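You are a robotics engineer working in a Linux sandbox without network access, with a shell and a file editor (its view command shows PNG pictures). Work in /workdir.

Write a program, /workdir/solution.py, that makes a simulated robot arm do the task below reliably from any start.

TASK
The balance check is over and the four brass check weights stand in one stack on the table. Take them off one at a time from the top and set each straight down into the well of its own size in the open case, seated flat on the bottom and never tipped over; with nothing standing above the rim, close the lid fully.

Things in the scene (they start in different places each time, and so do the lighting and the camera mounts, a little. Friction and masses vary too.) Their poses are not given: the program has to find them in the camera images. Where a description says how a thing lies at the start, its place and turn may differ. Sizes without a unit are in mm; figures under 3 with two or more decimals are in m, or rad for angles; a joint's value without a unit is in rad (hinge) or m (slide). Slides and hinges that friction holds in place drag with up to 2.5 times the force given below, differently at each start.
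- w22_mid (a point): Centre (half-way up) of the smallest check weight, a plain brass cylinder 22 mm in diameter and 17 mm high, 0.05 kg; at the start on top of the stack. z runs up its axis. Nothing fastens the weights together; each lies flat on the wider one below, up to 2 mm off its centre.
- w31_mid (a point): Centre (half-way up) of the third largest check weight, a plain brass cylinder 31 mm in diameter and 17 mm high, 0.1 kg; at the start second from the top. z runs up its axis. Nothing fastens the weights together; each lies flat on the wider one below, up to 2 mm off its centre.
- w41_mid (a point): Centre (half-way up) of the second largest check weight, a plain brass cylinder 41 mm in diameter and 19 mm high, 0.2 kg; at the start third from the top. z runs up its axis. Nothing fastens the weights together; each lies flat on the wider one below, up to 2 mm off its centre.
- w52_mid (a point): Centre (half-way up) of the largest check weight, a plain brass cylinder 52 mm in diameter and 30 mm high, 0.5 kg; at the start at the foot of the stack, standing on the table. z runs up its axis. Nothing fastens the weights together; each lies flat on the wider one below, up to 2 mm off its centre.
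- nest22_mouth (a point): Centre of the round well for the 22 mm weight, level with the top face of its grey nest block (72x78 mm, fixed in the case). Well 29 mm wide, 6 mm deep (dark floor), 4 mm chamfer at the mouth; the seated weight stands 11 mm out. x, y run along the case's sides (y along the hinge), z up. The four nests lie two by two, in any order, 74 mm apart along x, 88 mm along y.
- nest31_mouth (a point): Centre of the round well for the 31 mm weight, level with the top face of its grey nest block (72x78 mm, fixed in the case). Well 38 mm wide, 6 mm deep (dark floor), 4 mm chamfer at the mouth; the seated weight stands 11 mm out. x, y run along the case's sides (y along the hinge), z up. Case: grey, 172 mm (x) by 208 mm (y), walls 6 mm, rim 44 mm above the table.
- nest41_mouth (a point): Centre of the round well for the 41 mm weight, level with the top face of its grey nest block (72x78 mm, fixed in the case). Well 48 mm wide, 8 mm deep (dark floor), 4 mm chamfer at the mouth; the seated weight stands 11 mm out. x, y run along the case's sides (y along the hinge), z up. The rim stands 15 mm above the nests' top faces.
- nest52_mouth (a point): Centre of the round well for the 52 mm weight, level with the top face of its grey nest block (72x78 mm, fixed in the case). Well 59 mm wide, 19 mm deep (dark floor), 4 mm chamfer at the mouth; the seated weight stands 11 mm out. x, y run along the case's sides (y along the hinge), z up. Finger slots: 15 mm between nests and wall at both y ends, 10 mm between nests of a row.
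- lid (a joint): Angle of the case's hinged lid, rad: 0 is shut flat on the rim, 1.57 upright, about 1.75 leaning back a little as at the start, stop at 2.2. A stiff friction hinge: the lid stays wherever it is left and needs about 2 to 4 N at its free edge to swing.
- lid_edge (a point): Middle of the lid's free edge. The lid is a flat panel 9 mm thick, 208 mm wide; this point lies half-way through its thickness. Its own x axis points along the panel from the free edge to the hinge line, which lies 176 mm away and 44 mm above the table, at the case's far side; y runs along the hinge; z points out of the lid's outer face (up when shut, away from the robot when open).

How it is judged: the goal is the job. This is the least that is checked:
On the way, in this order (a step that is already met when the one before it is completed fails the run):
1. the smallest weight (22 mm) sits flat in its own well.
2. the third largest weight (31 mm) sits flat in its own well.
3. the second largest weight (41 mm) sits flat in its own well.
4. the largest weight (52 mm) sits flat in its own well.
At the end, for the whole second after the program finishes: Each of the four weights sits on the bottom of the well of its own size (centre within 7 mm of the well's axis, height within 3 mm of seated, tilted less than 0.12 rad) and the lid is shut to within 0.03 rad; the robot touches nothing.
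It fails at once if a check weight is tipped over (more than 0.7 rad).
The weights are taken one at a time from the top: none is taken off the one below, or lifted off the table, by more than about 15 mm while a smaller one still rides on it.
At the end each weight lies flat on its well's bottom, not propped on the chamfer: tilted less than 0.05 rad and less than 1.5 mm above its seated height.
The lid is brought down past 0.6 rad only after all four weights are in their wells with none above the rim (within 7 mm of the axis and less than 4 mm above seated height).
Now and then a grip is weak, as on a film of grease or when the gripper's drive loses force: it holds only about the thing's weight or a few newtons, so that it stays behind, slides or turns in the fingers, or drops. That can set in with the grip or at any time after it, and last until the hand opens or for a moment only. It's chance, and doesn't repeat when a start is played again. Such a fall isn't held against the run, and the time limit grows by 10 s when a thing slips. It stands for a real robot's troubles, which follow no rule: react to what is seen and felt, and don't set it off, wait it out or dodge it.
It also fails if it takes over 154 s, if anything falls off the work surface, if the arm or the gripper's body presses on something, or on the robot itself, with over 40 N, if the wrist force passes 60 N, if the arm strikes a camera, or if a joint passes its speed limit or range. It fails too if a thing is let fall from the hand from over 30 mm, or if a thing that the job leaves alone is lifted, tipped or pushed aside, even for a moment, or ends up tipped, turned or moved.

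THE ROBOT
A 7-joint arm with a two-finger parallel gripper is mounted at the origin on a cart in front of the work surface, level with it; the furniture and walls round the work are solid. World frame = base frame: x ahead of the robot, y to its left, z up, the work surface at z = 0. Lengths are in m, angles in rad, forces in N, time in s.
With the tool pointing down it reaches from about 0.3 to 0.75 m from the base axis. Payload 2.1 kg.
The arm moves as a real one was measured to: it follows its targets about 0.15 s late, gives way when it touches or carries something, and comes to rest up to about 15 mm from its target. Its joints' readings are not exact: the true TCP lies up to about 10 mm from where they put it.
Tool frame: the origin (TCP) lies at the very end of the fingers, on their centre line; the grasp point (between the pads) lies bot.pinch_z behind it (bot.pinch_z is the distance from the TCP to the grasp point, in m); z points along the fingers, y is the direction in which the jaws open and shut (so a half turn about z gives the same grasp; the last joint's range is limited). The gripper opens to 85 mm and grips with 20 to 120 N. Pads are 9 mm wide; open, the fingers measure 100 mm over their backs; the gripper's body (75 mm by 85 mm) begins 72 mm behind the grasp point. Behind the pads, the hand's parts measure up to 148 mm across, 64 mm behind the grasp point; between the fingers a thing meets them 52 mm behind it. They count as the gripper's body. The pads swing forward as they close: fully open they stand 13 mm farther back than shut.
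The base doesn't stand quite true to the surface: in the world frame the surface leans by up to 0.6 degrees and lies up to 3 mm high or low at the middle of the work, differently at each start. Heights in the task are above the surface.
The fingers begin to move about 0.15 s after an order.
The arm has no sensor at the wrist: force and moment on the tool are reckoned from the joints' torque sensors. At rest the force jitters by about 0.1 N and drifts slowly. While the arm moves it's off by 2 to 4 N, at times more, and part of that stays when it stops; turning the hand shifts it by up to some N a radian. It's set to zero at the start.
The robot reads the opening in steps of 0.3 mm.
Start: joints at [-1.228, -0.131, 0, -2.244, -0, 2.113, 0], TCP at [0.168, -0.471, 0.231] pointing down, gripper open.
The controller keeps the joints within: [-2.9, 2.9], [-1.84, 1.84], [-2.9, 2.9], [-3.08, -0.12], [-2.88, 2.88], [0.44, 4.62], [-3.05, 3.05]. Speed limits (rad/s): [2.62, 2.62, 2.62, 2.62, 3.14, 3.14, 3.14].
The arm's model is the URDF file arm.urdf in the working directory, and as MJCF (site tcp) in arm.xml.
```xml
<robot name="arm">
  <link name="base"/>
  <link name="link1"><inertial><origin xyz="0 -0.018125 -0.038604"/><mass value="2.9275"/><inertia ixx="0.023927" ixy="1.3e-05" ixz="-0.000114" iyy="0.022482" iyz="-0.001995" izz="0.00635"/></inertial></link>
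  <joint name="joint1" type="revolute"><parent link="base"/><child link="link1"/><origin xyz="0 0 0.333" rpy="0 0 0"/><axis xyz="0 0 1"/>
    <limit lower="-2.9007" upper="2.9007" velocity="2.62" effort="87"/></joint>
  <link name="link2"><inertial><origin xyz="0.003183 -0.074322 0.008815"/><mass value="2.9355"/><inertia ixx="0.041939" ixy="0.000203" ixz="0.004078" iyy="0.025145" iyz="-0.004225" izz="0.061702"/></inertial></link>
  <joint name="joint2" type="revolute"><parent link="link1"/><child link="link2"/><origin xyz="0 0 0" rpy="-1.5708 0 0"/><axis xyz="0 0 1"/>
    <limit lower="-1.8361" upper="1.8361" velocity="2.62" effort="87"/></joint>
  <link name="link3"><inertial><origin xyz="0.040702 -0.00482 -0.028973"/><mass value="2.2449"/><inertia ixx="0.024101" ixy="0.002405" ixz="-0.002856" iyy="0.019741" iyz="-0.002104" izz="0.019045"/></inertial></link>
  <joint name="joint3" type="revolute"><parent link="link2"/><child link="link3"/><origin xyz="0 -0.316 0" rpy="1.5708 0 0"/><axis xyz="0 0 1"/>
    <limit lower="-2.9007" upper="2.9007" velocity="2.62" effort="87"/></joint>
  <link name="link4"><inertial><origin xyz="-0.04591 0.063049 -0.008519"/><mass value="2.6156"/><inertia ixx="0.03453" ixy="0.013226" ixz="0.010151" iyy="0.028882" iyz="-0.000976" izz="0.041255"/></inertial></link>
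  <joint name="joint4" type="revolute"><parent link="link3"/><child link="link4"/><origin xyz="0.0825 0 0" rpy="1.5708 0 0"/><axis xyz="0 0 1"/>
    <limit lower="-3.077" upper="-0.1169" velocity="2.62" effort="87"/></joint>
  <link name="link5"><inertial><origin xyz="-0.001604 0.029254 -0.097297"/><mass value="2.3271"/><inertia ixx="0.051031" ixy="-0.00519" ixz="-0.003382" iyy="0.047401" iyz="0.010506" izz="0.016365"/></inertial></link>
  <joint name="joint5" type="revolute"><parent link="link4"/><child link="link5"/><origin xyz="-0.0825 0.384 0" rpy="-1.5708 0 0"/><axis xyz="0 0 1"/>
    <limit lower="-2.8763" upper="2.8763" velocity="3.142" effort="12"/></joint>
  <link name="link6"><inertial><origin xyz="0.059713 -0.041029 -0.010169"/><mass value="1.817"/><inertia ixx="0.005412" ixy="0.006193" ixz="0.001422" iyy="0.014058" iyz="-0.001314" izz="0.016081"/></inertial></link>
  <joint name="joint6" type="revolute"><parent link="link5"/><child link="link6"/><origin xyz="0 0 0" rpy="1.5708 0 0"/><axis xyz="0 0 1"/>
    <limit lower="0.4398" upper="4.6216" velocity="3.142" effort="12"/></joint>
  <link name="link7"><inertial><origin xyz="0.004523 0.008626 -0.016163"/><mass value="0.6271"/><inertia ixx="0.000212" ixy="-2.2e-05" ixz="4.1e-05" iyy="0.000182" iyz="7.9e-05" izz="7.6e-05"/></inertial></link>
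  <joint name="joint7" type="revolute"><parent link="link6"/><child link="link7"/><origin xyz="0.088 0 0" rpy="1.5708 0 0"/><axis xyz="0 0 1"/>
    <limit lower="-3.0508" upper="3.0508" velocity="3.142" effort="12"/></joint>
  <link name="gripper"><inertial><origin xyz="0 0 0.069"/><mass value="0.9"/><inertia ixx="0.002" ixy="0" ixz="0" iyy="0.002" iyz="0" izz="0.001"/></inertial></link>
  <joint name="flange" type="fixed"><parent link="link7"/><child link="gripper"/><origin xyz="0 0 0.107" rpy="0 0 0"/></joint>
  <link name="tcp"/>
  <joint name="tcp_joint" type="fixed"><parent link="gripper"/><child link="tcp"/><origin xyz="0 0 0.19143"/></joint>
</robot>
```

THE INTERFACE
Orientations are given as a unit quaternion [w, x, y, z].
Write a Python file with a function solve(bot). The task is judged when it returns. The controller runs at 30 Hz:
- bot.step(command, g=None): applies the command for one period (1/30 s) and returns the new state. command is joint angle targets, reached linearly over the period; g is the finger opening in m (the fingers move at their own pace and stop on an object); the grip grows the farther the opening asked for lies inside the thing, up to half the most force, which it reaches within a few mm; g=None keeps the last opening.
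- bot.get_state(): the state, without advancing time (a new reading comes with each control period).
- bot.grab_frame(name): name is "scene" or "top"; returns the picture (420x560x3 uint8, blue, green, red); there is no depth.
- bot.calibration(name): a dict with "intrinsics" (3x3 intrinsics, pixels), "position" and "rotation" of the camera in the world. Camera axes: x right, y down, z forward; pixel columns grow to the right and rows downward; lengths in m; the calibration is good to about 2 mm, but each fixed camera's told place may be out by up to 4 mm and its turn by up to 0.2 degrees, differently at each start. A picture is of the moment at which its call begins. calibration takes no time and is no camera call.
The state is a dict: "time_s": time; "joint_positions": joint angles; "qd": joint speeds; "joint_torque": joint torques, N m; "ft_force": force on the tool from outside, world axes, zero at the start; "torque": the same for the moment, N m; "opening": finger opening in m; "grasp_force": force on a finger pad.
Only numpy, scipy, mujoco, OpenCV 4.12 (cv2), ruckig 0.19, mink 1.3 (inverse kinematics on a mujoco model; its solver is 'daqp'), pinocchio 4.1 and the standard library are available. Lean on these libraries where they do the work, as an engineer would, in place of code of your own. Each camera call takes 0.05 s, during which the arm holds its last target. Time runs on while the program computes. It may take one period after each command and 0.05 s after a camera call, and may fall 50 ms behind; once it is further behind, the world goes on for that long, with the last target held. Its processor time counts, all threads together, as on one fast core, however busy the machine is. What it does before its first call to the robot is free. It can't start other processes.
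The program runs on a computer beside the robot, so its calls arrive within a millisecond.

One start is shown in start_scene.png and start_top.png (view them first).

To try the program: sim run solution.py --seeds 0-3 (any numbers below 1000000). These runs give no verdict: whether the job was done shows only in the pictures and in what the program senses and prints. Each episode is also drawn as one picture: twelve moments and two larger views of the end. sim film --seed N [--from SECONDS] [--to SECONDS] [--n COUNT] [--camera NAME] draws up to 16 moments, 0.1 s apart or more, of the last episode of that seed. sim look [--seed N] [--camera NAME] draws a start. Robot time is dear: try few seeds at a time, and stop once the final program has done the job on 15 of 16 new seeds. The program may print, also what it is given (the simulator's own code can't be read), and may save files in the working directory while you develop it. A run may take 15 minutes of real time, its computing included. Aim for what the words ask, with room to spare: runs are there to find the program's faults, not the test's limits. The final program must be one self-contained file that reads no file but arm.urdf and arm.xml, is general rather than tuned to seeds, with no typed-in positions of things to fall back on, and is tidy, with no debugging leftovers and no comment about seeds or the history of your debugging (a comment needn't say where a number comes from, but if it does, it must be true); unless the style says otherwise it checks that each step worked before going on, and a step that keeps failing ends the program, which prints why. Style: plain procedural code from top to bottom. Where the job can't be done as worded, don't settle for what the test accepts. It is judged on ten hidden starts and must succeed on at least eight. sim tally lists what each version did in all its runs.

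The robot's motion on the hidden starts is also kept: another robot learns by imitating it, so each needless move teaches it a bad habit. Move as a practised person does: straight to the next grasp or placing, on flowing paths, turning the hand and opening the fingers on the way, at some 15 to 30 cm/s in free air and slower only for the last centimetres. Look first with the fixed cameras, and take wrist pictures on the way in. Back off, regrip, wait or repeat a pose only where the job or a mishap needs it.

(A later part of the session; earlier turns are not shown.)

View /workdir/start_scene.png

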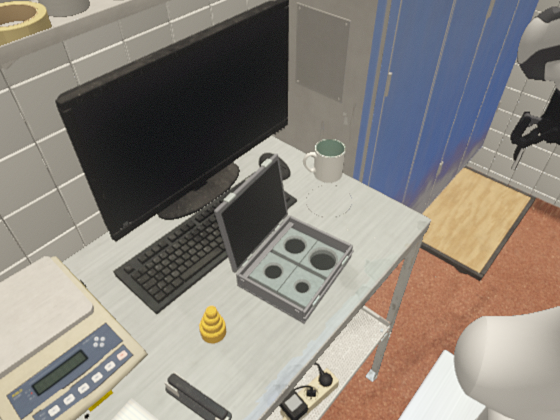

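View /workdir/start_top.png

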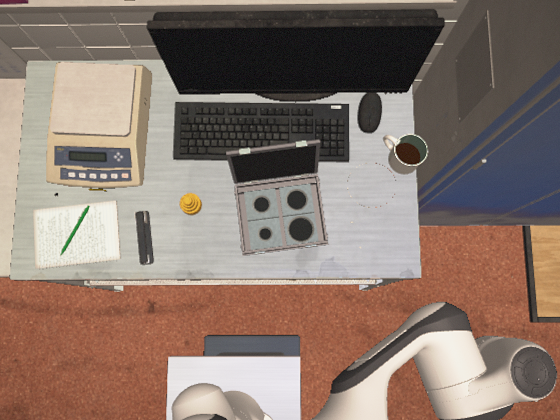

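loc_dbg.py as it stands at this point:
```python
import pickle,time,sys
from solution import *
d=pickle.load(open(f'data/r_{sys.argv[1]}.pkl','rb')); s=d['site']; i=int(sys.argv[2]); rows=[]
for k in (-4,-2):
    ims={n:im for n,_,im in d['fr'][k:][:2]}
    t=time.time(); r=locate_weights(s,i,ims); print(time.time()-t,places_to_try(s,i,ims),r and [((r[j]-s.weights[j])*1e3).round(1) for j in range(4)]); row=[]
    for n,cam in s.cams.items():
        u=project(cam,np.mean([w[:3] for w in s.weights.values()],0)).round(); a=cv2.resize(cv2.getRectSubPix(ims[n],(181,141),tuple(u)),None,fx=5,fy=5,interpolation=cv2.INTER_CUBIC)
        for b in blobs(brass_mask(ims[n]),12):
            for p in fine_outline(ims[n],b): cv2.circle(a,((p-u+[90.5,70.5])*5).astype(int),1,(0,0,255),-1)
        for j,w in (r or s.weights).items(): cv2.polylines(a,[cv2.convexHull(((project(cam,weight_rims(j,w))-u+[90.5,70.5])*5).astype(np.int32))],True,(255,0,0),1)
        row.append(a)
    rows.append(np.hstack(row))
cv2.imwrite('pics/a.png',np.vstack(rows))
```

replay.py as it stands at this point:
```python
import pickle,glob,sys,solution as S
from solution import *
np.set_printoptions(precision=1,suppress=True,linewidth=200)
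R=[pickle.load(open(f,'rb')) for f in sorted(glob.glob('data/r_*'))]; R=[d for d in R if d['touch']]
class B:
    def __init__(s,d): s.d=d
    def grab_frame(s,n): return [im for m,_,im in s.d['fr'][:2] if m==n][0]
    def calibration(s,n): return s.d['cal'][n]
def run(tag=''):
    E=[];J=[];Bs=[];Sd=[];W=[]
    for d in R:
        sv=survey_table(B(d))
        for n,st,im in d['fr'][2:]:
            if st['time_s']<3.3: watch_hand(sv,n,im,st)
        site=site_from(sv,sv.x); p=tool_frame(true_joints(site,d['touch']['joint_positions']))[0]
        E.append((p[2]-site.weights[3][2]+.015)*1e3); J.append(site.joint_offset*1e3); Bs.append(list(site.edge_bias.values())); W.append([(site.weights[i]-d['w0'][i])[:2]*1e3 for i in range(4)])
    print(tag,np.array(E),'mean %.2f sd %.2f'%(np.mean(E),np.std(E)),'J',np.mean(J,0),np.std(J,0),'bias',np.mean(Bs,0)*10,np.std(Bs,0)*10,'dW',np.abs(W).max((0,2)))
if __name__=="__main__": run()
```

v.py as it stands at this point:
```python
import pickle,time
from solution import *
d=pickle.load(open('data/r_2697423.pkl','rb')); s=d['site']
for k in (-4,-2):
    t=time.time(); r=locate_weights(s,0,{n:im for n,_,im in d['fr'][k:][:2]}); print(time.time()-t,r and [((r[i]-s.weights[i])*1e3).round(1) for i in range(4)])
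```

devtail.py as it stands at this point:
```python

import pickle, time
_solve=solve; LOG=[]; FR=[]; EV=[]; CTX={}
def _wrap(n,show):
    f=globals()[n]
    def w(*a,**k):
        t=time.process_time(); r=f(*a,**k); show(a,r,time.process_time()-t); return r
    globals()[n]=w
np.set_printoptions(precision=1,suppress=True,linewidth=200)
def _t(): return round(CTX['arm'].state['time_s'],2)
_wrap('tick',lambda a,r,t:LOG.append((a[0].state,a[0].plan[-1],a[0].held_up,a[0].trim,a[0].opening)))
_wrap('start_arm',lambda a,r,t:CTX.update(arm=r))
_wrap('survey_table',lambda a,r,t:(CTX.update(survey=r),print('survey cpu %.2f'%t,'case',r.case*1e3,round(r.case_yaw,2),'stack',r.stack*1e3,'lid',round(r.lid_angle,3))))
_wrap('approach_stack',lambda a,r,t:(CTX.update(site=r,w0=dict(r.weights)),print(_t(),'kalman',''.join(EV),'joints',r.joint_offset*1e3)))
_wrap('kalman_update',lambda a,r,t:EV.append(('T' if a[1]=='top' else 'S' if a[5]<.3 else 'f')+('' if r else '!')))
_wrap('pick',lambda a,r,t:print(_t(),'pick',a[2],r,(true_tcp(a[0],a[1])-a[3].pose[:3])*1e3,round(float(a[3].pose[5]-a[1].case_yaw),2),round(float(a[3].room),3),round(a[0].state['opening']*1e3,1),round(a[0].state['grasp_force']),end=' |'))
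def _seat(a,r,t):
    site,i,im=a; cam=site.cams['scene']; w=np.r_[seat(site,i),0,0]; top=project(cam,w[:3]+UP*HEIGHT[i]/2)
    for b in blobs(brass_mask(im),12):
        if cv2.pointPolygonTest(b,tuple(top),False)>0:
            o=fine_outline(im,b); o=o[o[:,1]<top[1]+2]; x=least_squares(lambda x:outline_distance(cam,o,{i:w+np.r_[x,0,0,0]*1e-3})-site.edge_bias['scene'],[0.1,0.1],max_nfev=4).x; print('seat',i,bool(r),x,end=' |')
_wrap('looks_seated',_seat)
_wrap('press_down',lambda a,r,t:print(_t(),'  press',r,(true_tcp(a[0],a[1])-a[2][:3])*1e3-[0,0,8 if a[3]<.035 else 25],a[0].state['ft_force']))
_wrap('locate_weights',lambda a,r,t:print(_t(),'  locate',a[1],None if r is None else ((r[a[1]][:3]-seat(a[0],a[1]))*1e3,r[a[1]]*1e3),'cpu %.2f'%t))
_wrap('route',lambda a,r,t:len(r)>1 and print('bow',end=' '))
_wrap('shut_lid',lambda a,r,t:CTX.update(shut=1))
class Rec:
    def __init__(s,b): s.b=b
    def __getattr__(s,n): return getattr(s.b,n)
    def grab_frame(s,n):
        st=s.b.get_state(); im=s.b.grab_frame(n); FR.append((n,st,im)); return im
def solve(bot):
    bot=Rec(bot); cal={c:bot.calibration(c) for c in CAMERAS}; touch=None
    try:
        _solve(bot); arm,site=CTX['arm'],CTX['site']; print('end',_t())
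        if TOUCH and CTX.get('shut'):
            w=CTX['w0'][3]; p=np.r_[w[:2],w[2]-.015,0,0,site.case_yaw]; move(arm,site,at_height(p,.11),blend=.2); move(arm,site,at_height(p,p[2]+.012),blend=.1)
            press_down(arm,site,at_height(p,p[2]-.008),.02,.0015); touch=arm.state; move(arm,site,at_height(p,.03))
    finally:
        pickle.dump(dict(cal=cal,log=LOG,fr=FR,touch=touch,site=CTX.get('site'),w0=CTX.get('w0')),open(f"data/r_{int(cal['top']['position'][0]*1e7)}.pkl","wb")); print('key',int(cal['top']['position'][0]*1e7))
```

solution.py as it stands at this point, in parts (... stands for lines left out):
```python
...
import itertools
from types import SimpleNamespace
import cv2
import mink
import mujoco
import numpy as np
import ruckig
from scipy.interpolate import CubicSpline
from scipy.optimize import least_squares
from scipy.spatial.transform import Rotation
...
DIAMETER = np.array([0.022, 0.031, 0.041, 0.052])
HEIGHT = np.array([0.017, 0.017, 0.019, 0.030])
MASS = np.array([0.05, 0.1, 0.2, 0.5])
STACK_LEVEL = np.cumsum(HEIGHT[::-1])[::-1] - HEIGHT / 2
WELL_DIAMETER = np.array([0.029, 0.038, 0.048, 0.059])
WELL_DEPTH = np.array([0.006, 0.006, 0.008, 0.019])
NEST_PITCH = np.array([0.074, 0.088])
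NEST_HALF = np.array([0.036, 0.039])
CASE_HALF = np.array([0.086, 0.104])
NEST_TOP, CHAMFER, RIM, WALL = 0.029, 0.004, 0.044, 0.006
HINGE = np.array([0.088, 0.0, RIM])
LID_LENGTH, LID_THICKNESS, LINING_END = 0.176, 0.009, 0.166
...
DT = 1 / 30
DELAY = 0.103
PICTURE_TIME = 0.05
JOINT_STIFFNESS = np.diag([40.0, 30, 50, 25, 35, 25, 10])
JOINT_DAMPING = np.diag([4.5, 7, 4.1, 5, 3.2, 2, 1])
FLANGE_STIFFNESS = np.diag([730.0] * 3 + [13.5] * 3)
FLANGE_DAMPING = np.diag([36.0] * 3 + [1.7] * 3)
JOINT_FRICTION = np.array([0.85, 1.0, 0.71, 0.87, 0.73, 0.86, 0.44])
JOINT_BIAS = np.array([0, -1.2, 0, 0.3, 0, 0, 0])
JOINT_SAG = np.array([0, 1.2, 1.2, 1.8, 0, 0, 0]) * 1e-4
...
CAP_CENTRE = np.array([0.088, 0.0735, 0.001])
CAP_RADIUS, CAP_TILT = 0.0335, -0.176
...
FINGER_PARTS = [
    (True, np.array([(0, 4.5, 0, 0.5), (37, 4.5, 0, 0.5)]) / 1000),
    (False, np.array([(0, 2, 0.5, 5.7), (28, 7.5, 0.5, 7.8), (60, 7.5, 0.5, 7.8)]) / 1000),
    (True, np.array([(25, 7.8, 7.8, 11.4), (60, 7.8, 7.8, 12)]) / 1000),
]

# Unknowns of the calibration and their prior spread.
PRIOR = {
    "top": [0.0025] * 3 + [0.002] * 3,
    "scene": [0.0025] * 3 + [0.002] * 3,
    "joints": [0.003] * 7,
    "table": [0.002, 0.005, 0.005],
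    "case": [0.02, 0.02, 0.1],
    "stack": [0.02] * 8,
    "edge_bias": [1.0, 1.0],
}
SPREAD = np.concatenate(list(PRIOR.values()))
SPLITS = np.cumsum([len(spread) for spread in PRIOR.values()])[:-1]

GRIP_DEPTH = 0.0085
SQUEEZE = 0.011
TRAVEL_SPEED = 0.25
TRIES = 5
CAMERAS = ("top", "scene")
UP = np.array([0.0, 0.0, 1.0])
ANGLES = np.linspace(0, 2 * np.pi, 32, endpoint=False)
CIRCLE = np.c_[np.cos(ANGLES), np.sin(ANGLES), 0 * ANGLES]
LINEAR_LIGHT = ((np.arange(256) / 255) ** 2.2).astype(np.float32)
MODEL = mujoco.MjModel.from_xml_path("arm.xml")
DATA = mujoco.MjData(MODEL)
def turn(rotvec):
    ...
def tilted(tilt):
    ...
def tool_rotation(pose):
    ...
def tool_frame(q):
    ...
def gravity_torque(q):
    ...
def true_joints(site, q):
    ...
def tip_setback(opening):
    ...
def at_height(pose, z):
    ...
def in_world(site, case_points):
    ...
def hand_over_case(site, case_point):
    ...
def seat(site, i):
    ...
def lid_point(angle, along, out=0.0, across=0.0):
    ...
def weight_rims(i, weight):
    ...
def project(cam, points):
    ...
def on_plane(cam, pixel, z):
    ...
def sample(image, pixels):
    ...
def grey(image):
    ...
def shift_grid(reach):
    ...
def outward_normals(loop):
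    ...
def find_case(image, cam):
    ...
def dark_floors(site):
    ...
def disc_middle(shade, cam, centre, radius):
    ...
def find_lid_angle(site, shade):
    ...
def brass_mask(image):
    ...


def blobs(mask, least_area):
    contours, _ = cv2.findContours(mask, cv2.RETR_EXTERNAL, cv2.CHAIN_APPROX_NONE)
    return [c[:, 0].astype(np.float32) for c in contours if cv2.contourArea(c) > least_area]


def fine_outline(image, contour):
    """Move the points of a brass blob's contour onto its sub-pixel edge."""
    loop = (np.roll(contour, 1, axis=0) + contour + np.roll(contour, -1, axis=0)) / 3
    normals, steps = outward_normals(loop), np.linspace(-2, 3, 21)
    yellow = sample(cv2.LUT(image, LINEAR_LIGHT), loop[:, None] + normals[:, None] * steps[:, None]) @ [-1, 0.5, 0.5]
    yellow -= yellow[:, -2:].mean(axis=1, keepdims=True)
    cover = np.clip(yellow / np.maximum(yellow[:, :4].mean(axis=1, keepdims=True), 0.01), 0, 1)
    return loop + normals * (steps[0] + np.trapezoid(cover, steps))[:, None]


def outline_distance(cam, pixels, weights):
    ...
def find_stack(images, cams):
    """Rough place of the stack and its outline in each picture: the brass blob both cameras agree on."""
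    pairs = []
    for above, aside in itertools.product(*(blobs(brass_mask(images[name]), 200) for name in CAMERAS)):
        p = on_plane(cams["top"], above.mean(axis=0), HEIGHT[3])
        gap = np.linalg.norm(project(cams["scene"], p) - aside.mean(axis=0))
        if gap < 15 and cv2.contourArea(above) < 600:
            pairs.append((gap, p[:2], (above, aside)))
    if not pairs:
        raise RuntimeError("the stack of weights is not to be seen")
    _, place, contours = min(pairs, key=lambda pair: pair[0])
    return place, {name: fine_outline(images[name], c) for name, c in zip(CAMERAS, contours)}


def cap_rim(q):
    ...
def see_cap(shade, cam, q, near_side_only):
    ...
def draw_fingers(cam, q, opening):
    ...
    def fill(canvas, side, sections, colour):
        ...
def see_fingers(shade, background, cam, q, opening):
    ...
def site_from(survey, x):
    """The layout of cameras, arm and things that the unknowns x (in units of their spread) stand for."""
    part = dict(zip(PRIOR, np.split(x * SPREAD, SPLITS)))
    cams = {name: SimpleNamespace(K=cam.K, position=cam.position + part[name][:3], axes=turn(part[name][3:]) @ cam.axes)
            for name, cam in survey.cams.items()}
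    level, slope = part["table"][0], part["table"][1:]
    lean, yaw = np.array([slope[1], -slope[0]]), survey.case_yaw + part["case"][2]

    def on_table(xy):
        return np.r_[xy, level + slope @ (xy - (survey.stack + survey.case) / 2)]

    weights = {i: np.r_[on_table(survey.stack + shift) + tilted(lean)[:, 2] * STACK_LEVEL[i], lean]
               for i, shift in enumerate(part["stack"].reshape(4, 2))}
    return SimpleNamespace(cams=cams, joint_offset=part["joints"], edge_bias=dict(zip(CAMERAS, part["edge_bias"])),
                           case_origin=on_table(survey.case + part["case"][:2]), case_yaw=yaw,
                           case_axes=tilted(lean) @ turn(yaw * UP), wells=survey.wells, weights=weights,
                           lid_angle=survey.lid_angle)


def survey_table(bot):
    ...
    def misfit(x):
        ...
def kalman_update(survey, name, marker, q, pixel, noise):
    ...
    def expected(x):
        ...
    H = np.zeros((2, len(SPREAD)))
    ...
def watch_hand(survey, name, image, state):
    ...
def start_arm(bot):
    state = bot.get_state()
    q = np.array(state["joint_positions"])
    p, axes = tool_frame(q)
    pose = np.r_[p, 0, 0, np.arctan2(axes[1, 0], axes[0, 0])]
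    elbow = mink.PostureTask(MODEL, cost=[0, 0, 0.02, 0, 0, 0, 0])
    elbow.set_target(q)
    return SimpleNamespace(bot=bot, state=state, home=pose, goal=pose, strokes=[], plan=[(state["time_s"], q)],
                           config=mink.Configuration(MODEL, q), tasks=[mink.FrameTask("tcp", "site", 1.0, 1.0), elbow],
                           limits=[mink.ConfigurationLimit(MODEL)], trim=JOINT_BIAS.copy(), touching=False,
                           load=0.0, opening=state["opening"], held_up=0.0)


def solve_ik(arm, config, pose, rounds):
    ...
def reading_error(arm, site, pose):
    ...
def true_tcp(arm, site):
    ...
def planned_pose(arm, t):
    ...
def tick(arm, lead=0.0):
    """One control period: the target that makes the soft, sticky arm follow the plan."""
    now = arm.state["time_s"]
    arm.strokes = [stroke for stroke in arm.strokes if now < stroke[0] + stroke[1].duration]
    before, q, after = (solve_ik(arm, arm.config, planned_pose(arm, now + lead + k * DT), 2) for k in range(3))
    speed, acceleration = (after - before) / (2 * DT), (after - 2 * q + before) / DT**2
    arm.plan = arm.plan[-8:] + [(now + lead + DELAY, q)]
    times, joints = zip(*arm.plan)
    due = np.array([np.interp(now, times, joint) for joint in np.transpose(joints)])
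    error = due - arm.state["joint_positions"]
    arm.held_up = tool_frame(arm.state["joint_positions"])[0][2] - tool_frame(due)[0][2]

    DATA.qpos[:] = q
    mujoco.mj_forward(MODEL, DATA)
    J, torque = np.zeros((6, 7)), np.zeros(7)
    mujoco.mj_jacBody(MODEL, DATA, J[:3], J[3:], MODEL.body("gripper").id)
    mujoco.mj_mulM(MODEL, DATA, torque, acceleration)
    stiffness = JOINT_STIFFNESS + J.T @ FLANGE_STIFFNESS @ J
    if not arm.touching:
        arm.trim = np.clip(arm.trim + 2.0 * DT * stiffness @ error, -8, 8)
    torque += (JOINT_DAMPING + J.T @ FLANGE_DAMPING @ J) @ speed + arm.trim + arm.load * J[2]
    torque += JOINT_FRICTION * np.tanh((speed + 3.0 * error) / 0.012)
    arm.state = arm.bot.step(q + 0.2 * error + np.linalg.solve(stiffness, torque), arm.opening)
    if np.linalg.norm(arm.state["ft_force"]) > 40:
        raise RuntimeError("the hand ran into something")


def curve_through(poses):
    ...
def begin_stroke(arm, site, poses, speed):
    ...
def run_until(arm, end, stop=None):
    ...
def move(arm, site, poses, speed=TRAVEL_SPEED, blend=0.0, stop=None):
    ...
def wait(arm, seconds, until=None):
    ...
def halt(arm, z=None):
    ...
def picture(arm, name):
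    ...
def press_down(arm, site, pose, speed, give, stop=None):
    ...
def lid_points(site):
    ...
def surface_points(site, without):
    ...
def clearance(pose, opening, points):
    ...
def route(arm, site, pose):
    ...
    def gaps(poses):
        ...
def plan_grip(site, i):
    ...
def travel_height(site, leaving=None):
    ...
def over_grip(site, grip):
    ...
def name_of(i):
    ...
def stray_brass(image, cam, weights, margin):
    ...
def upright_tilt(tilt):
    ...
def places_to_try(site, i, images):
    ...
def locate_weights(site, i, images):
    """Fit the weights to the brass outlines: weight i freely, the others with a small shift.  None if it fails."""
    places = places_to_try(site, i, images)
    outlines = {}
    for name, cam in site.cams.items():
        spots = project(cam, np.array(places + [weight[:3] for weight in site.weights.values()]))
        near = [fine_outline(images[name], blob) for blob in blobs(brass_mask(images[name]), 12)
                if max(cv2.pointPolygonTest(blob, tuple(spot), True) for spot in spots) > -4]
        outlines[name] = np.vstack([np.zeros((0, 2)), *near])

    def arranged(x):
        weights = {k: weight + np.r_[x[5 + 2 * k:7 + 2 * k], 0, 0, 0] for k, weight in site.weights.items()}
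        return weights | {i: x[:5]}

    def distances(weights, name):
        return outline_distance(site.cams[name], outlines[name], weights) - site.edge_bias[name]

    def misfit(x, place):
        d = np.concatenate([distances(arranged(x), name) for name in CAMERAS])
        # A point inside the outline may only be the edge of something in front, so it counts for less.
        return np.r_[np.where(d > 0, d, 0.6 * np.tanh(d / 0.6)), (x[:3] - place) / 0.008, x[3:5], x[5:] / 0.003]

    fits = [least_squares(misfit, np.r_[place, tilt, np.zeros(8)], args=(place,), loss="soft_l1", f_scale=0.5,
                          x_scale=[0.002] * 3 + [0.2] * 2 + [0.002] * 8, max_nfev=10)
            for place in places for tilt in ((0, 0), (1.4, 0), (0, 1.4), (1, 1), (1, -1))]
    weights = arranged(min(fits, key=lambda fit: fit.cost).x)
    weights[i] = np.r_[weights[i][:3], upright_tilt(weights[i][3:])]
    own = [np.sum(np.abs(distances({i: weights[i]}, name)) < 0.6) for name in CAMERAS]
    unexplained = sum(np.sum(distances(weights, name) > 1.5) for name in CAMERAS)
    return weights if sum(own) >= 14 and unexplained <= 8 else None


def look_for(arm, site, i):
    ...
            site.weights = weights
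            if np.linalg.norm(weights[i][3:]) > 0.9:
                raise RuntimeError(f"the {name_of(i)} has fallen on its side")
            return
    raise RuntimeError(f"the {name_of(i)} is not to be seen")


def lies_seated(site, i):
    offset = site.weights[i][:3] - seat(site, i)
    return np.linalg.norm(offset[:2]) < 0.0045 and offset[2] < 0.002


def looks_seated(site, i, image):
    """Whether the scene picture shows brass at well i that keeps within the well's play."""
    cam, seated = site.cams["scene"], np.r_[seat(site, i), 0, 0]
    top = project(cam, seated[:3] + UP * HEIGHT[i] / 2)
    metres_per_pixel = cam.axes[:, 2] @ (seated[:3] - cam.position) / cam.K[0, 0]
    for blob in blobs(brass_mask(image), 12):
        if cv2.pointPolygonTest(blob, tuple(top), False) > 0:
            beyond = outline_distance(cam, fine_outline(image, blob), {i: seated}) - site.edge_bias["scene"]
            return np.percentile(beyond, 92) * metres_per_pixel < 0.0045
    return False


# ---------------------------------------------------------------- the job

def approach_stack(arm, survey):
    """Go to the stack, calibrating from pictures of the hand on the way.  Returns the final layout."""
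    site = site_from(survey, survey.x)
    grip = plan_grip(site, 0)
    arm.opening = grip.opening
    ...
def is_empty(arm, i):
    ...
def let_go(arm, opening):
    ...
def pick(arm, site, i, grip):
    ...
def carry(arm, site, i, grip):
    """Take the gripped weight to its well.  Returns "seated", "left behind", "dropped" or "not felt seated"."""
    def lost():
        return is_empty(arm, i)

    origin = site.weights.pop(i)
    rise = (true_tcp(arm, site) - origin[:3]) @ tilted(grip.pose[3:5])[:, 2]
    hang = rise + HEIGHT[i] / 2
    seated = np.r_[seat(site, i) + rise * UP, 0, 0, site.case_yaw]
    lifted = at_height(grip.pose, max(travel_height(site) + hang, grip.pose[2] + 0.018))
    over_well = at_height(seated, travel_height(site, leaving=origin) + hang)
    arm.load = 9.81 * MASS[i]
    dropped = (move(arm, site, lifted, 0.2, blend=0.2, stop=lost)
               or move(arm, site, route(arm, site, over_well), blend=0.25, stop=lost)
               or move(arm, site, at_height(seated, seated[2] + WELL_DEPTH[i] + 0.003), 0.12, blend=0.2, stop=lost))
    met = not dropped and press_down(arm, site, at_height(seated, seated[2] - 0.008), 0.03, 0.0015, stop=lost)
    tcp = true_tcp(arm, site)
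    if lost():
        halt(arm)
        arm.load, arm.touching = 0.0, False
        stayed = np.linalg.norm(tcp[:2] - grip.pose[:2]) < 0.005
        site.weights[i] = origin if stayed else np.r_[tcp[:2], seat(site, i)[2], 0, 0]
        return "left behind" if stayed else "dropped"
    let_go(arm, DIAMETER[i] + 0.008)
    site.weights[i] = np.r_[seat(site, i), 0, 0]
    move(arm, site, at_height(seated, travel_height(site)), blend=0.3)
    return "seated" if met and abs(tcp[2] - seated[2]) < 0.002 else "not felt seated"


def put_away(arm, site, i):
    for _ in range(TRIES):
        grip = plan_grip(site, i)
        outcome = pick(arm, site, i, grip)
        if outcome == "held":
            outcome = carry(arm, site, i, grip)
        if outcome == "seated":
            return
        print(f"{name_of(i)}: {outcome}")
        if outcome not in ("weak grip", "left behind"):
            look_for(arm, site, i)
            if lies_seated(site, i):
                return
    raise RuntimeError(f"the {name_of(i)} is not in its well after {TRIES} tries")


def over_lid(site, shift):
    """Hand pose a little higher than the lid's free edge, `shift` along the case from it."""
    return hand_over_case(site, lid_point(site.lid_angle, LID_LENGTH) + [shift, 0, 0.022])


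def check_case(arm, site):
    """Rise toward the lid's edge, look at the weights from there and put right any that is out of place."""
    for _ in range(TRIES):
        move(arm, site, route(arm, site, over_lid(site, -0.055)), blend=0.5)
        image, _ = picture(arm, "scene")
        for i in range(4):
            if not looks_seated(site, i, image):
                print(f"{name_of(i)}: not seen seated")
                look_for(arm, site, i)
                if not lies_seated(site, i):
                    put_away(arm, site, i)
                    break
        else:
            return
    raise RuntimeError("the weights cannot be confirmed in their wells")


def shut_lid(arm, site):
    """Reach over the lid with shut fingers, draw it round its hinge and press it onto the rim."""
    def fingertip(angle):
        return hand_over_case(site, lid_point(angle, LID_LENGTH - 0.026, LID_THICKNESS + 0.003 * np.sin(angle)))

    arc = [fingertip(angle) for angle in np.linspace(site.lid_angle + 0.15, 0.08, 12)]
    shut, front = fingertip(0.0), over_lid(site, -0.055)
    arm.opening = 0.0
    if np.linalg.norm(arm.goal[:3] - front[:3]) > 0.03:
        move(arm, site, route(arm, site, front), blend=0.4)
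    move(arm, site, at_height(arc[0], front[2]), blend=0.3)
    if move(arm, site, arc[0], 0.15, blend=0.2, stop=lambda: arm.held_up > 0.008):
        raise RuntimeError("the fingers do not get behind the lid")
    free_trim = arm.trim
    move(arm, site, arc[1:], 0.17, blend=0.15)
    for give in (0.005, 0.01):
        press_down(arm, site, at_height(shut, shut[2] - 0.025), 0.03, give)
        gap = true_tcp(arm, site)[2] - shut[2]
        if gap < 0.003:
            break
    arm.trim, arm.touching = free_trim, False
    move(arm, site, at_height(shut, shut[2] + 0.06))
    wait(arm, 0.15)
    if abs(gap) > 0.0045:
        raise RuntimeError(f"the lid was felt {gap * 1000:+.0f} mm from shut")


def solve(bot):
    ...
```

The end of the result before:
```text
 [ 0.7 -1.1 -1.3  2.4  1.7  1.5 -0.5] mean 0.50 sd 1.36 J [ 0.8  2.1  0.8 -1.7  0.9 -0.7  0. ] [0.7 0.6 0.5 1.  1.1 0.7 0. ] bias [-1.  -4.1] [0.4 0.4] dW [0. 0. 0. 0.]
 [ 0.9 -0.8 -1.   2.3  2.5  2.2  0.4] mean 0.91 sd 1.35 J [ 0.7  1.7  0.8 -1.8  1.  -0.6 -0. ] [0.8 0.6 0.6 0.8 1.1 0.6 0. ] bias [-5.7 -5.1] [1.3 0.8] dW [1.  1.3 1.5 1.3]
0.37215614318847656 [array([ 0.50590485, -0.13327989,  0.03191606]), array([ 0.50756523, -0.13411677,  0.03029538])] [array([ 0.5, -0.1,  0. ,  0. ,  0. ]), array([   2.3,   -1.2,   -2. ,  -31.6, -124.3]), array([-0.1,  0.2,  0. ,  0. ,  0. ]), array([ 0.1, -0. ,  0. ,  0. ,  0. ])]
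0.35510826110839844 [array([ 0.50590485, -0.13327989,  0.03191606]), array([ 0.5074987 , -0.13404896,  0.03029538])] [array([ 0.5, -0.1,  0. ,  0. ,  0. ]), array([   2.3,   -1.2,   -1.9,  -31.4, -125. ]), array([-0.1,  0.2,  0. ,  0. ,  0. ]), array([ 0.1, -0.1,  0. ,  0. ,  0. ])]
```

```bash
cd /workdir; python - <<'E'
s=open('old.py').read()
def rep(a,b):
    global s
    assert s.count(a)==1,(a,s.count(a)); s=s.replace(a,b)
rep('def fine_outline(image, contour):\n    """Move the points of a brass blob\'s contour onto its sub-pixel edge."""','def fine_outline(image, contour, channels):\n    """Move a brass blob\'s contour onto its sub-pixel edge, judged by the given mixes of blue, green and red."""')
rep('steps[:, None]) * [1, 0.3, 0.3]','steps[:, None]) @ channels')
rep('fine_outline(images[name], c) for name, c in zip(CAMERAS, contours)}','fine_outline(images[name], c, ON_PLAIN_TABLE) for name, c in zip(CAMERAS, contours)}')
rep('fine_outline(images[name], blob) for','fine_outline(images[name], blob, ON_ANY_GREY) for')
rep('GRIP_DEPTH = 0.0085','''# Colour mixes for finding brass edges.  The second is blind to shades of grey, but puts the edge a little inside.
ON_PLAIN_TABLE = np.diag([1.0, 0.3, 0.3])
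ON_ANY_GREY = np.array([[-1.0], [0.5], [0.5]])
EDGE_INSET = 0.5

GRIP_DEPTH = 0.0085''')
rep('outlines[name], weights) - site.edge_bias[name]','outlines[name], weights) + EDGE_INSET')
a=s.index('    def misfit(x, place)'); b=s.index('    own = [np.sum')
s=s[:a]+'''    def misfit(x, place, tilt_spread):
        d = np.concatenate([distances(arranged(x), name) for name in CAMERAS])
        # A point inside the outline may only be the edge of something in front, so it counts for less.
        return np.r_[np.where(d > 0, d, 0.6 * np.tanh(d / 0.6)), (x[:3] - place) / 0.008, x[3:5] / tilt_spread,
                     x[5:] / 0.003]

    def best_fit(tilts, tilt_spread):
        fits = [least_squares(misfit, np.r_[place, tilt, np.zeros(8)], args=(place, tilt_spread), loss="soft_l1",
                              f_scale=0.5, x_scale=[0.002] * 3 + [0.2] * 2 + [0.002] * 8, max_nfev=10)
                for place in places for tilt in tilts]
        return min(fits, key=lambda fit: fit.cost)

    flat, free = best_fit([(0, 0)], 0.005), best_fit([(0, 0), (1.4, 0), (0, 1.4), (1, 1), (1, -1)], 2.0)
    weights = arranged(free.x if free.cost < flat.cost - 1.5 else flat.x)
    weights[i] = np.r_[weights[i][:3], upright_tilt(weights[i][3:])]
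'''+s[b:]
a=s.index('def lies_seated'); b=s.index('# ---------------------------------------------------------------- the job')
s=s[:a]+'''def lies_seated(site, i):
    offset = site.weights[i][:3] - seat(site, i)
    return np.linalg.norm(offset[:2]) < 0.003 and offset[2] < 0.003 and np.linalg.norm(site.weights[i][3:]) < 0.12


def looks_seated(site, i, name, image):
    """Whether one picture shows weight i, mostly unhidden, well within the play of its well."""
    cam, seated = site.cams[name], np.r_[seat(site, i), 0, 0]
    top = project(cam, seated[:3] + UP * HEIGHT[i] / 2)
    metres_per_pixel = cam.axes[:, 2] @ (seated[:3] - cam.position) / cam.K[0, 0]
    for blob in blobs(brass_mask(image), 12):
        if cv2.pointPolygonTest(blob, tuple(top), False) > 0:
            beyond = outline_distance(cam, fine_outline(image, blob, ON_ANY_GREY), {i: seated}) + EDGE_INSET
            inner, outer = np.percentile(beyond, [35, 92]) * metres_per_pixel
            return inner > -0.003 and outer < 0.003
    return False


'''+s[b:]
rep('''    return SimpleNamespace(cams=cams, joint_offset=part["joints"], edge_bias=dict(zip(CAMERAS, part["edge_bias"])),''','''    return SimpleNamespace(cams=cams, joint_offset=part["joints"], edge_bias=dict(zip(CAMERAS, part["edge_bias"])),''')
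rep('''    if np.linalg.norm(arm.state["ft_force"]) > 40:
''','''    arm.pressed = arm.pressed + 1 if np.linalg.norm(arm.state["ft_force"]) > 35 else 0
    if arm.pressed > 1:
''')
rep('held_up=0.0)','held_up=0.0, pressed=0)')
rep('seated[2] - 0.008), 0.03, 0.0015','seated[2] - 0.008), 0.025, 0.0015')
a=s.index('def put_away'); b=s.index('def check_case')
s=s[:a]+'''def over_lid(site):
    """Hand pose in front of the lid's free edge and a little higher."""
    return hand_over_case(site, lid_point(site.lid_angle, LID_LENGTH) + [-0.055, 0, 0.022])


def glance_back(arm, site, i):
    """Move on toward the next step and see from there whether weight i is seated."""
    pose = over_lid(site)
    if i < 3 and not lies_seated(site, i + 1):
        grip = plan_grip(site, i + 1)
        pose, arm.opening = over_grip(site, grip), grip.opening
    move(arm, site, route(arm, site, pose), blend=0.35)
    return any(looks_seated(site, i, name, picture(arm, name)[0]) for name in CAMERAS)


def put_away(arm, site, i):
    for _ in range(TRIES):
        grip = plan_grip(site, i)
        outcome = pick(arm, site, i, grip)
        if outcome == "held":
            outcome = carry(arm, site, i, grip)
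        if outcome == "seated":
            return
        print(f"{name_of(i)}: {outcome}")
        # A weight that slid in the fingers touches down early, yet may well be seated.
        if outcome == "not felt seated" and glance_back(arm, site, i):
            return
        if outcome not in ("weak grip", "left behind"):
            look_for(arm, site, i)
            if lies_seated(site, i):
                return
    raise RuntimeError(f"the {name_of(i)} is not in its well after {TRIES} tries")


'''+s[b:]
s=s.replace("over_lid(site, -0.055)","over_lid(site)").replace("looks_seated(site, i, image)",'looks_seated(site, i, "scene", image)')
open('solution.py','w').write(s)
s=open('devtail.py').read()
s=s.replace("site,i,im=a; cam=site.cams['scene']","site,i,nm,im=a; cam=site.cams[nm]").replace("fine_outline(im,b)","fine_outline(im,b,ON_ANY_GREY)").replace("-site.edge_bias['scene']","+.5").replace("a[3]<.035","a[4]<.002")
s=s.replace("class Rec:","""DROPS=[]
_carry=carry
def carry(arm,site,i,grip):
    CTX['drop']=None
    if DROP and i not in DROPS and i in DROP:
        DROPS.append(i); f=np.random.default_rng(int(abs(site.case_yaw)*1e6)+i).uniform(.1,.97); D=np.linalg.norm(seat(site,i)[:2]-grip.pose[:2]); CTX['drop']=(grip.pose[:2],f*D,i); print('FORCED DROP at',round(f,2),end=' ')
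    r=_carry(arm,site,i,grip); CTX['drop']=None; return r
class Rec:
    def step(s,c,g):
        d=CTX.get('drop')
        if d and np.linalg.norm(CTX['arm'].config.get_transform_frame_to_world('tcp','site').translation()[:2]-d[0])>d[1]: CTX['drop']=None; CTX['open']=(5,DIAMETER[d[2]]+.004)
        if CTX.get('open',(0,))[0]>0: n,g=CTX['open']; CTX['open']=(n-1,g)
        return s.b.step(c,g)""")
s=s.replace("_wrap('locate_weights',lambda a,r,t:print(","LOC=[]\n_wrap('locate_weights',lambda a,r,t:LOC.append((dict(a[0].weights),a[1],a[2])) or print(").replace("touch=touch,","touch=touch,loc=LOC,")
open('devtail.py','w').write(s)
E
sed -i 's/echo "TOUCH=$1"/echo "TOUCH=$1; DROP=[$2]"/' mk; python loc_dbg.py 2662362 1; cat > v.py <<'E'
from replay import *
run('base')
S.JOINT_SAG[:]=np.array([0,1.8,1.8,2.6,2,2,0])*1e-4; run('sag')
S.SPREAD[12:19]=.0018; run('tight')
S.SPREAD[12:19]=.001; run('tighter')
S.SPREAD[12:19]=.0018; S.SPREAD[19]=.0017;S.SPREAD[20:22]=.004; run('table')
S.SPREAD[[3,4,5,9,10,11]]=.0013;S.SPREAD[[0,1,2,6,7,8]]=.0018; run('cams')
E
python v.py
```

```text
0.45767951011657715 [array([ 0.50590485, -0.13327989,  0.03191606]), array([ 0.50756523, -0.13411677,  0.03029538])] [array([ 0.8, -0.2,  0. ,  0. ,  0. ]), array([ 2.1, -1.2, -1.7, -0.1,  0.2]), array([ 0.3, -0. ,  0. ,  0. ,  0. ]), array([0.4, 0.2, 0. , 0. , 0. ])]
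base [ 0.7 -1.1 -1.3  2.4  1.7  1.5 -0.5] mean 0.50 sd 1.36 J [ 0.8  2.1  0.8 -1.7  0.9 -0.7  0. ] [0.7 0.6 0.5 1.  1.1 0.7 0. ] bias [-1.  -4.1] [0.4 0.4] dW [0. 0. 0. 0.]
sag [ 0.5 -1.5 -1.4  2.3  1.4  1.3 -0.8] mean 0.26 sd 1.39 J [ 0.7  0.9  0.8 -0.4  1.   0.1  0. ] [0.7 0.7 0.5 1.  1.1 0.7 0. ] bias [-1. -4.] [0.4 0.4] dW [0.2 0.2 0.2 0.2]
tight [ 0.6 -1.4 -1.3  2.2  1.3  1.3 -0.7] mean 0.29 sd 1.32 J [ 0.6  0.5  0.6 -0.4  0.6 -0.1  0. ] [0.5 0.4 0.4 0.6 0.7 0.4 0. ] bias [-1. -4.] [0.4 0.4] dW [0.5 0.5 0.5 0.5]
tighter [ 0.6 -1.5 -1.2  2.3  1.2  1.3 -0.6] mean 0.31 sd 1.33 J [ 0.3  0.3  0.3 -0.3  0.2 -0.1  0. ] [0.3 0.2 0.3 0.3 0.3 0.2 0. ] bias [-1.  -4.1] [0.4 0.4] dW [0.7 0.7 0.7 0.7]
table [ 0.5 -1.5 -1.4  2.4  1.4  1.4 -0.7] mean 0.29 sd 1.44 J [ 0.6  0.5  0.6 -0.4  0.5 -0.1  0. ] [0.5 0.4 0.5 0.6 0.6 0.4 0. ] bias [-1. -4.] [0.4 0.4] dW [0.5 0.5 0.5 0.5]
cams [ 0.9 -1.4 -1.4  2.2  1.5  1.6 -0.8] mean 0.37 sd 1.41 J [ 0.6  0.5  0.6 -0.5  0.7 -0.1  0. ] [0.7 0.4 0.5 0.8 0.9 0.6 0. ] bias [-1. -4.] [0.4 0.4] dW [0.4 0.4 0.4 0.4]
Traceback (most recent call last):
  File "/workdir/loc_dbg.py", line 10, in <module>
    for p in fine_outline(ims[n],b): cv2.circle(a,((p-u+[90.5,70.5])*5).astype(int),1,(0,0,255),-1)
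             ~~~~~~~~~~~~^^^^^^^^^^
TypeError: fine_outline() missing 1 required positional argument: 'channels'
```

```bash
cd /workdir; sed -i 's/fine_outline(ims\[n\],b)/fine_outline(ims[n],b,ON_ANY_GREY)/' loc_dbg.py; sed -i 's/^JOINT_SAG = .*/JOINT_SAG = np.array([0, 1.8, 1.8, 2.6, 2, 2, 0]) * 1e-4/; s/"joints": \[0.003\]/"joints": [0.002]/' solution.py; cat > v.py <<'E'
from replay import *
P=S.project
for kt,ks in ((0,0),(-.02,0),(.02,0),(0,-.01),(0,.01)):
    def pr(cam,p):
        u=P(cam,p); d=u-cam.K[:2,2]; return u+d*(kt if cam.K[0,0]>500 else ks)*(d**2).sum(-1,keepdims=True)/cam.K[0,0]**2
    S.project=pr; run((kt,ks))
E
python v.py; ./mk 0 0,1,2,3; sim run dev.py --seeds 8-10
```

```text
(0, 0) [ 0.5 -1.4 -1.3  2.2  1.4  1.3 -0.7] mean 0.30 sd 1.33 J [ 0.6  0.6  0.6 -0.4  0.7 -0.  -0. ] [0.5 0.4 0.5 0.6 0.8 0.4 0. ] bias [-1. -4.] [0.4 0.4] dW [0.4 0.4 0.4 0.4]
(-0.02, 0) [ 0.5 -1.4 -1.3  2.5  1.4  1.3 -0.8] mean 0.30 sd 1.40 J [ 0.6  0.8  0.8  0.2  0.7 -0.3 -0. ] [0.4 0.5 0.5 0.6 0.8 0.3 0. ] bias [-1.2 -4. ] [0.4 0.4] dW [0.4 0.4 0.4 0.4]
(0.02, 0) [ 0.7 -1.7 -1.4  2.1  1.3  1.4 -0.6] mean 0.27 sd 1.37 J [ 0.6  0.5  0.4 -1.   0.6  0.1 -0. ] [0.7 0.4 0.5 0.7 0.7 0.4 0. ] bias [-0.8 -4. ] [0.4 0.4] dW [0.8 0.8 0.8 0.8]
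(0, -0.01) [ 0.3 -1.3 -1.5  2.   1.3  1.4 -0.8] mean 0.19 sd 1.32 J [ 0.7  0.7  0.6 -0.2  0.8 -0.1 -0. ] [0.6 0.5 0.4 0.7 0.6 0.4 0. ] bias [-1.  -4.2] [0.4 0.4] dW [0.3 0.4 0.4 0.4]
(0, 0.01) [ 0.8 -1.6 -1.   2.6  1.4  1.2 -0.5] mean 0.43 sd 1.38 J [ 0.5  0.5  0.6 -0.5  0.5  0.  -0. ] [0.5 0.4 0.5 0.5 0.8 0.4 0. ] bias [-1.  -3.9] [0.4 0.4] dW [0.6 0.6 0.6 0.6]
seed 8: ran (12.85 s, 1.55 s of it while the program computed)
  peaks (forces smoothed over 0.04 s; joint_speed as a share of its limit): {'wrist_N': 15.87, 'joint_speed': 1.01}
  printed:
    survey cpu 0.09 case [498.8  61.4] 0.11 stack [ 504.  -275.6] lid 1.71
    2.38 kalman TfTfTSfTSfTSf joints [ 0.   0.  -0.1 -0.3  1.3 -0.4 -0. ]
    3.58 pick 0 held [ 0.4 -0.2  0.6] 0.0 0.01 17.5 63 |FORCED DROP at 0.86 22 mm weight: dropped
    8.51   locate 0 None cpu 0.53
    10.82   locate 0 None cpu 0.53
    stopped: the 22 mm weight is not to be seen
    end 10.82
    key 2513413
seed 9: ran (54.98 s, 1.79 s of it while the program computed)
  peaks (forces smoothed over 0.04 s; joint_speed as a share of its limit): {'wrist_N': 18.35, 'joint_speed': 0.99}
  printed:
    survey cpu 0.09 case [ 468.  -263.1] 0.11 stack [543.2 -41.4] lid 1.74
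    2.92 kalman TfTfTSfTSfTSfTSfT joints [ 1.1  1.   0.3  0.   1.5 -0.7  0. ]
    4.16 pick 0 held [0.5 1.1 0.5] 0.0 0.01 17.5 63 |FORCED DROP at 0.29 bow 22 mm weight: dropped
    7.72   locate 0 (array([ 24.8, 174.5, -24.3]), array([ 457.7, -137.5,    6.7,    0.1,   -0. ])) cpu 0.38
    11.01 pick 0 held [-0.1  0.   0.6] -1.31 0.005 17.9 61 |14.44   press True [ 0.8 -0.6 -0.9] [-0.7  1.   2. ]
    bow 17.61 pick 1 held [0.6 0.5 0.6] 0.0 0.011 26.8 61 |FORCED DROP at 0.46 bow 31 mm weight: dropped
    21.34   locate 1 (array([-65.1, 207.9, -23.8]), array([441.4, -96.1,   6.9,   0.1,   0. ])) cpu 0.39
    24.57 pick 1 held [0.4 0.3 0.8] 0.0 0.009 27.1 61 |27.33   press True [ 0.8 -0.9  2.1] [-3.9  2.1  3.7]
    31 mm weight: not felt seated
    bow seat 1 True [ 1.  -0.3] |30.32 pick 2 held [0.6 0.3 1. ] 0.0 0.014 37.0 62 |FORCED DROP at 0.92 41 mm weight: left behind
    31.98 pick 2 held [0.5 0.2 1. ] 0.0 0.014 37.0 62 |bow 34.72   press True [ 0.6 -0.9  1.2] [-1.3  3.   2.3]
    bow 37.65 pick 3 held [0.8 0.3 1.1] 0.0 0.021 47.9 66 |FORCED DROP at 0.88 bow 52 mm weight: dropped
    42.12   locate 3 (array([ 2.8, -2. , -1.6]), array([ 499.7, -218.5,   22.4,   -0.2,   -0. ])) cpu 0.48
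    45.02 pick 3 held [-0.2 -1.   0.9] 0.0 0.006 48.5 64 |47.29   press True [ 0.4  0.  -1.7] [-1.4  2.4 -1.2]
    seat 0 True [1.1 0.4] |seat 1 True [1.1 0.1] |seat 2 True [1.  0.1] |seat 3 True [-0.5  0.9] |52.67   press True [-1.4 -0.   1.4] [-2.6  2.2 14.9]
    done: four weights seated, lid shut
    end 53.67
    key 2513993
seed 10: ran (33.07 s, 2.82 s of it while the program computed)
  peaks (forces smoothed over 0.04 s; joint_speed as a share of its limit): {'wrist_N': 15.47, 'joint_speed': 0.95}
  printed:
    survey cpu 0.09 case [504.9  69.6] -0.14 stack [ 477.6 -198.3] lid 1.81
    2.19 kalman TfTfTSfTSfT joints [ 0.1  0.8 -0.1 -0.8  1.  -0.4  0. ]
    3.39 pick 0 held [0.6 0.4 0.4] 0.0 0.01 17.5 63 |FORCED DROP at 0.64 22 mm weight: dropped
    7.53   locate 0 (array([ -8.2, -19.8,   6.3]), array([526.1,   0. ,  39.7,  -0.1,   0. ])) cpu 0.40
    10.72 pick 0 missed [ 0.2 -0.3  0.1] 0.0 0.008 39.6 0 |22 mm weight: missed
    13.43   locate 0 (array([ -7.7, -19.1,   6. ]), array([526.6,   0.8,  39.4,  -0. ,   0. ])) cpu 0.35
    16.65 pick 0 missed [ 0.3 -0.6  0.2] 0.0 0.009 39.6 0 |22 mm weight: missed
    19.35   locate 0 (array([ -7.8, -18.5,   6. ]), array([526.5,   1.4,  39.4,   0.1,  -0. ])) cpu 0.40
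    22.57 pick 0 missed [ 0.1 -0.2  0.1] 0.0 0.01 39.6 0 |22 mm weight: missed
    25.27   locate 0 (array([ -7.3, -17.2,   6.5]), array([527. ,   2.6,  39.9,   0.1,   0. ])) cpu 0.39
    28.48 pick 0 missed [ 0.2 -0.7  0.1] 0.0 0.011 39.6 0 |22 mm weight: missed
    31.18   locate 0 (array([ -7.2, -16.7,   6. ]), array([527.1,   3.1,  39.4,   0. ,  -0. ])) cpu 0.42
    stopped: the 22 mm weight is not in its well after 5 tries
    end 31.18
    key 2697844
seed 8 drawn, picture: /workdir/pics/film_29_8.png
seed 9 drawn, picture: /workdir/pics/film_29_9.png
seed 10 drawn, picture: /workdir/pics/film_29_10.png
3 run
```

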